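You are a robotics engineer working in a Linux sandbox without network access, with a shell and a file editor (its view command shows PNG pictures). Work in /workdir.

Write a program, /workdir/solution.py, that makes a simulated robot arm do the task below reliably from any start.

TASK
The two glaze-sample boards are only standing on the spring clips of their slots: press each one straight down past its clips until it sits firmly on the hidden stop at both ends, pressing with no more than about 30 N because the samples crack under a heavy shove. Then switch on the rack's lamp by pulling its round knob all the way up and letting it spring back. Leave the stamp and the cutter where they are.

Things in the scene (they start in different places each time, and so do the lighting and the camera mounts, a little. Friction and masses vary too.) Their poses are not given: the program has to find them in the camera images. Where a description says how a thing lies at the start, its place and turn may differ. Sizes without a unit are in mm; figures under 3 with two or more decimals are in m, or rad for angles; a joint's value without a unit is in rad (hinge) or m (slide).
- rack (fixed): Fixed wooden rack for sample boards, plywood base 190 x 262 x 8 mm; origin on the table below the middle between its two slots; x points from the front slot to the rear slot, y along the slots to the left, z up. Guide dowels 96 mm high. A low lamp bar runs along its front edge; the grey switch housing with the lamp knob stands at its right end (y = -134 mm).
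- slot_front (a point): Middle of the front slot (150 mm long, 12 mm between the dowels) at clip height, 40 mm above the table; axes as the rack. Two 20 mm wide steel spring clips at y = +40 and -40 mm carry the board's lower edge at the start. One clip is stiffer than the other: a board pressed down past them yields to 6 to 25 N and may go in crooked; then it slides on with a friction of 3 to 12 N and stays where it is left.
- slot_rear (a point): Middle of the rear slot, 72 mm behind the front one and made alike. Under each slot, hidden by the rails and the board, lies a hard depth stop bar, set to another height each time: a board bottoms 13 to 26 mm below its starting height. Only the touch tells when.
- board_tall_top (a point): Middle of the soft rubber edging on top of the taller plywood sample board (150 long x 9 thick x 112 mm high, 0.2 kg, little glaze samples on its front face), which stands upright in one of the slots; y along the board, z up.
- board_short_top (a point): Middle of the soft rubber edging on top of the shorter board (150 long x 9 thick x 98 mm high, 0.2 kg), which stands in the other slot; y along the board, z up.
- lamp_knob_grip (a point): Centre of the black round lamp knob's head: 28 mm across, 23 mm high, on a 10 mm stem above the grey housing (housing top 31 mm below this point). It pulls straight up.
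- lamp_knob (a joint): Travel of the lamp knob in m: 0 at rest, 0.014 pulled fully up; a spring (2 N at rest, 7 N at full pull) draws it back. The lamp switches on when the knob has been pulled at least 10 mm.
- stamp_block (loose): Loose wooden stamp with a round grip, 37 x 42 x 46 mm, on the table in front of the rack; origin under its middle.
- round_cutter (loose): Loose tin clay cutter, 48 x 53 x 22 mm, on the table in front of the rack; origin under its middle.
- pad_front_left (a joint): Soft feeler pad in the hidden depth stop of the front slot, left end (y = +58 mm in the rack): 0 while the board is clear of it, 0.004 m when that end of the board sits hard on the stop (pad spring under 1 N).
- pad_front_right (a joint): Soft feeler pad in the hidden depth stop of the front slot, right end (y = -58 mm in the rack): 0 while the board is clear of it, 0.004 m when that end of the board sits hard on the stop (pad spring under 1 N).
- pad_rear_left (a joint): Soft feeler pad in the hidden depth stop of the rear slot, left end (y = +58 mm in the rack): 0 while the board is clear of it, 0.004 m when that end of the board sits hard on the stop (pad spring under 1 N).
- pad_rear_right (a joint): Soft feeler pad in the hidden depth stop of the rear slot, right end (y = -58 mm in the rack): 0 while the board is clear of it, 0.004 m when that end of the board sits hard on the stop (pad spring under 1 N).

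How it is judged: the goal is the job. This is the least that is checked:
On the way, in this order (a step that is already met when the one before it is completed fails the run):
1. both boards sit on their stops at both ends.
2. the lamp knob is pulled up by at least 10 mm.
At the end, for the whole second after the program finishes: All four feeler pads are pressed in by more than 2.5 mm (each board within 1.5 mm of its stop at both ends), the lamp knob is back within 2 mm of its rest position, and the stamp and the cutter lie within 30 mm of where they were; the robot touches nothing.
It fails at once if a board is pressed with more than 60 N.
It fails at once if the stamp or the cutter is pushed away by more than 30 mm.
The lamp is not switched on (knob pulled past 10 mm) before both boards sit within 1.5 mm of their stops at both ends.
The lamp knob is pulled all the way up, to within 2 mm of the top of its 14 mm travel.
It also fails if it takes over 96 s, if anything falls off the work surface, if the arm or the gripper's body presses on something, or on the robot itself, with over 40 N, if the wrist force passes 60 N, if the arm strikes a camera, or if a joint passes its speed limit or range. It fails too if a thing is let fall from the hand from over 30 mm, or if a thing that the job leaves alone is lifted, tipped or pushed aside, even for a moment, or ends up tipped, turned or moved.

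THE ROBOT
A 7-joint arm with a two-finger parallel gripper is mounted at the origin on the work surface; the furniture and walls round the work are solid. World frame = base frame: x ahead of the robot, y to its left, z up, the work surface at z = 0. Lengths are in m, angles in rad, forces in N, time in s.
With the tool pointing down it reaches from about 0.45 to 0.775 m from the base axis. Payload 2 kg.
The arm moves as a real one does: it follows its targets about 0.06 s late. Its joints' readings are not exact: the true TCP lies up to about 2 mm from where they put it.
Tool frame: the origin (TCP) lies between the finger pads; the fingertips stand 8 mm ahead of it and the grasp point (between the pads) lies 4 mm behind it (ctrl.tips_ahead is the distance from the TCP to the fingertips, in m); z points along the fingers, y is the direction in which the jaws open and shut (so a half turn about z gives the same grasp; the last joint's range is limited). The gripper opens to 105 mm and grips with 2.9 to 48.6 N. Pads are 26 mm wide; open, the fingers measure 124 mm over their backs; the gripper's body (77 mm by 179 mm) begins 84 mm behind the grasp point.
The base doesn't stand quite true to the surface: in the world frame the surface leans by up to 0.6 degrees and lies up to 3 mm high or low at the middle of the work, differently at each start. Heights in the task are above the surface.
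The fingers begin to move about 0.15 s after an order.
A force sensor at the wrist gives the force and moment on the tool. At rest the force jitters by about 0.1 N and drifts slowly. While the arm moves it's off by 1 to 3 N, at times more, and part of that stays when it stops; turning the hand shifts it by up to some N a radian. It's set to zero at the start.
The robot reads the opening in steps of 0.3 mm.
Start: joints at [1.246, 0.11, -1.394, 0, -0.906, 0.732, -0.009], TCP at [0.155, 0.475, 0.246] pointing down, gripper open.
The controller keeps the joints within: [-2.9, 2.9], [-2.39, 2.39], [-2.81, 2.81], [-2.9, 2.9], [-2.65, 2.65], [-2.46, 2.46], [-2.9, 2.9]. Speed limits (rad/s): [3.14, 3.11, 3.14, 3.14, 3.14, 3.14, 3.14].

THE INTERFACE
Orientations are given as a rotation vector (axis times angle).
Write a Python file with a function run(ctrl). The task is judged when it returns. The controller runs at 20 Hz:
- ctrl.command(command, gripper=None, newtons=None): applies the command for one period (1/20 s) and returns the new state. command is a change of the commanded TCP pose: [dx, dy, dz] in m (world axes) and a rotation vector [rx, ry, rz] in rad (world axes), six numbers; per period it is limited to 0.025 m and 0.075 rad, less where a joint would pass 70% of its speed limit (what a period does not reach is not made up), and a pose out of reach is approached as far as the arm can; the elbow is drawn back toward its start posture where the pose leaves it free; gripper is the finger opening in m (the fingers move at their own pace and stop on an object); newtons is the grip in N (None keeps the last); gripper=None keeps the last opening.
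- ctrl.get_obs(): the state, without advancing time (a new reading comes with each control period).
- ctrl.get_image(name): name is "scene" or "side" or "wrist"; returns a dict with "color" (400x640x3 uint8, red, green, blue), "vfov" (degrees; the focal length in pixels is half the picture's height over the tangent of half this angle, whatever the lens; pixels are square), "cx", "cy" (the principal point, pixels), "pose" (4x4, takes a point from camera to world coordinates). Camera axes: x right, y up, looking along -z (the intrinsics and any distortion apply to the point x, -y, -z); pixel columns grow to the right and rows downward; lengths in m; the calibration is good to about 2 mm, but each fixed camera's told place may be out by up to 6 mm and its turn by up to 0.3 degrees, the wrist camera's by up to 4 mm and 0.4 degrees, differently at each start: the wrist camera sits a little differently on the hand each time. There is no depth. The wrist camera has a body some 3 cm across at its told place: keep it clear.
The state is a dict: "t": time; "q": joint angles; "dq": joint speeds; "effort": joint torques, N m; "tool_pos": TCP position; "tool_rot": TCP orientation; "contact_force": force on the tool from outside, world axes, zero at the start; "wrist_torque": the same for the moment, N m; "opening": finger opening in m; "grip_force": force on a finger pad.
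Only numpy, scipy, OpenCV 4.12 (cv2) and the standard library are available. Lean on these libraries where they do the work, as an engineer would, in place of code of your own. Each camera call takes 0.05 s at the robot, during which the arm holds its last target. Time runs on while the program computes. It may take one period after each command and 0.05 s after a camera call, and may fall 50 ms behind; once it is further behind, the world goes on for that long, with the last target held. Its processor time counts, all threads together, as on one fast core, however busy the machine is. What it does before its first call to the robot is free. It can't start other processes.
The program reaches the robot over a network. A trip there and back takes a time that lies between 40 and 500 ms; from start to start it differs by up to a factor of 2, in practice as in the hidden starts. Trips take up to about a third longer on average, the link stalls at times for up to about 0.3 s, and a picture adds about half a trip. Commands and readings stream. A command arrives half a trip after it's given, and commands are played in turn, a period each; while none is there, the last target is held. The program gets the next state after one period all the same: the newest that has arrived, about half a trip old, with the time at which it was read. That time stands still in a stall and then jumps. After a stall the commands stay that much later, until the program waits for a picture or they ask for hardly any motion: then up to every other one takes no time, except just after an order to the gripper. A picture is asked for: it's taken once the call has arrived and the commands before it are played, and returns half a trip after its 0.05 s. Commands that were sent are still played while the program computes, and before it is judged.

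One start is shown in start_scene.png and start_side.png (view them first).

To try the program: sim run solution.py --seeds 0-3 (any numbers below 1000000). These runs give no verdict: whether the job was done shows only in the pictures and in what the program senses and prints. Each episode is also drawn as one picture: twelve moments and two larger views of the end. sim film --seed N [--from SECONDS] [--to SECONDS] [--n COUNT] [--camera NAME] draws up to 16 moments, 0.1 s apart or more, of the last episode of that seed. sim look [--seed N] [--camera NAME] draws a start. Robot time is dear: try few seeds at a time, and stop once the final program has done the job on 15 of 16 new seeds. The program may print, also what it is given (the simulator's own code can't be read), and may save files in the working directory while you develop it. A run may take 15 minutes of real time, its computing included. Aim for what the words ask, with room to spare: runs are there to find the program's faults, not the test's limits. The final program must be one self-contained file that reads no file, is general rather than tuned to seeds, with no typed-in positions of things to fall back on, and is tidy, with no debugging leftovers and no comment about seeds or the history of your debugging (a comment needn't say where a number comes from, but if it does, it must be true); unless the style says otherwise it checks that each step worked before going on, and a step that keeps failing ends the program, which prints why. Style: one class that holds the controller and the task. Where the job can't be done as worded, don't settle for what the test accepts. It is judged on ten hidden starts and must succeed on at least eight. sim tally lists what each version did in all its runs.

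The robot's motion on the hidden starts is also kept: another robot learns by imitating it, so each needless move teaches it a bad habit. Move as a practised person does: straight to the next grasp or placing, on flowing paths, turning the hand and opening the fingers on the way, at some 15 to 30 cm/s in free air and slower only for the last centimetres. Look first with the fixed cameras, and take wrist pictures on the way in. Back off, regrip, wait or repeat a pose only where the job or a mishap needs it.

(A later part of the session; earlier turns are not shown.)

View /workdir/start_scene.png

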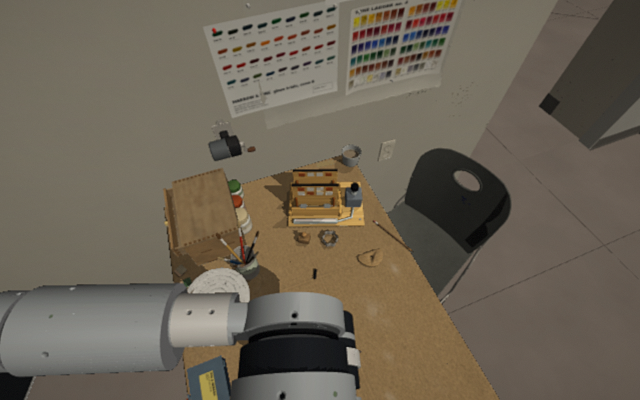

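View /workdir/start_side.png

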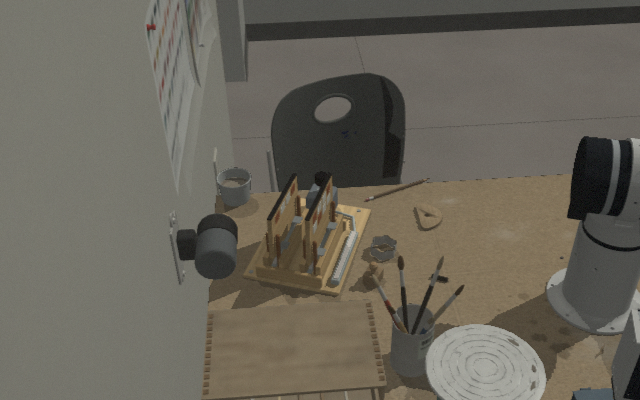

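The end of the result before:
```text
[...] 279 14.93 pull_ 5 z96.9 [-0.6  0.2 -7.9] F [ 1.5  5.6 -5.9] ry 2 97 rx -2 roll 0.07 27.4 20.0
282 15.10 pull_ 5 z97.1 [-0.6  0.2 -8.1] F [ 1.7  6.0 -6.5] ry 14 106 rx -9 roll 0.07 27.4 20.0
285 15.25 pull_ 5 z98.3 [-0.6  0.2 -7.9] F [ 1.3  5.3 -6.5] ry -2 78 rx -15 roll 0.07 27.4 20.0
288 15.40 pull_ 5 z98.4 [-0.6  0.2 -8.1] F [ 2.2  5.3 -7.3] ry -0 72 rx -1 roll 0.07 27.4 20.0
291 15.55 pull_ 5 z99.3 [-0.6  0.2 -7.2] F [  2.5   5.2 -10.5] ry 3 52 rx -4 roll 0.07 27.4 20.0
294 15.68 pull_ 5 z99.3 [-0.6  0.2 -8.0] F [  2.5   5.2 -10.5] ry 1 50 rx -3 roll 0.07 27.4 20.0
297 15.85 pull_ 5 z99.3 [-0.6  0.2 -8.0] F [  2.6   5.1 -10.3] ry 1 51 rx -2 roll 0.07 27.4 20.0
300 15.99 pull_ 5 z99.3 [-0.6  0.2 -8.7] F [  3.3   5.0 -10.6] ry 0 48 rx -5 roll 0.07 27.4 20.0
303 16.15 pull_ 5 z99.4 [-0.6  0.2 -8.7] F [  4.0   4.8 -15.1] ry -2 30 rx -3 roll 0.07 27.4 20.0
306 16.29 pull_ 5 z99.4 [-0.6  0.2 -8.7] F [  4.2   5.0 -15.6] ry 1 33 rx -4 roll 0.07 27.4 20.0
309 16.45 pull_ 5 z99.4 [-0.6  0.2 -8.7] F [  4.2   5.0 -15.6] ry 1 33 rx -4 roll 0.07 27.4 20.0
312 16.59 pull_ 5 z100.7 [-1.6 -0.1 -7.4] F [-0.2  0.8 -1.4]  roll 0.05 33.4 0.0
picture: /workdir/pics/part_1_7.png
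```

View /workdir/pics/part_1_7.png

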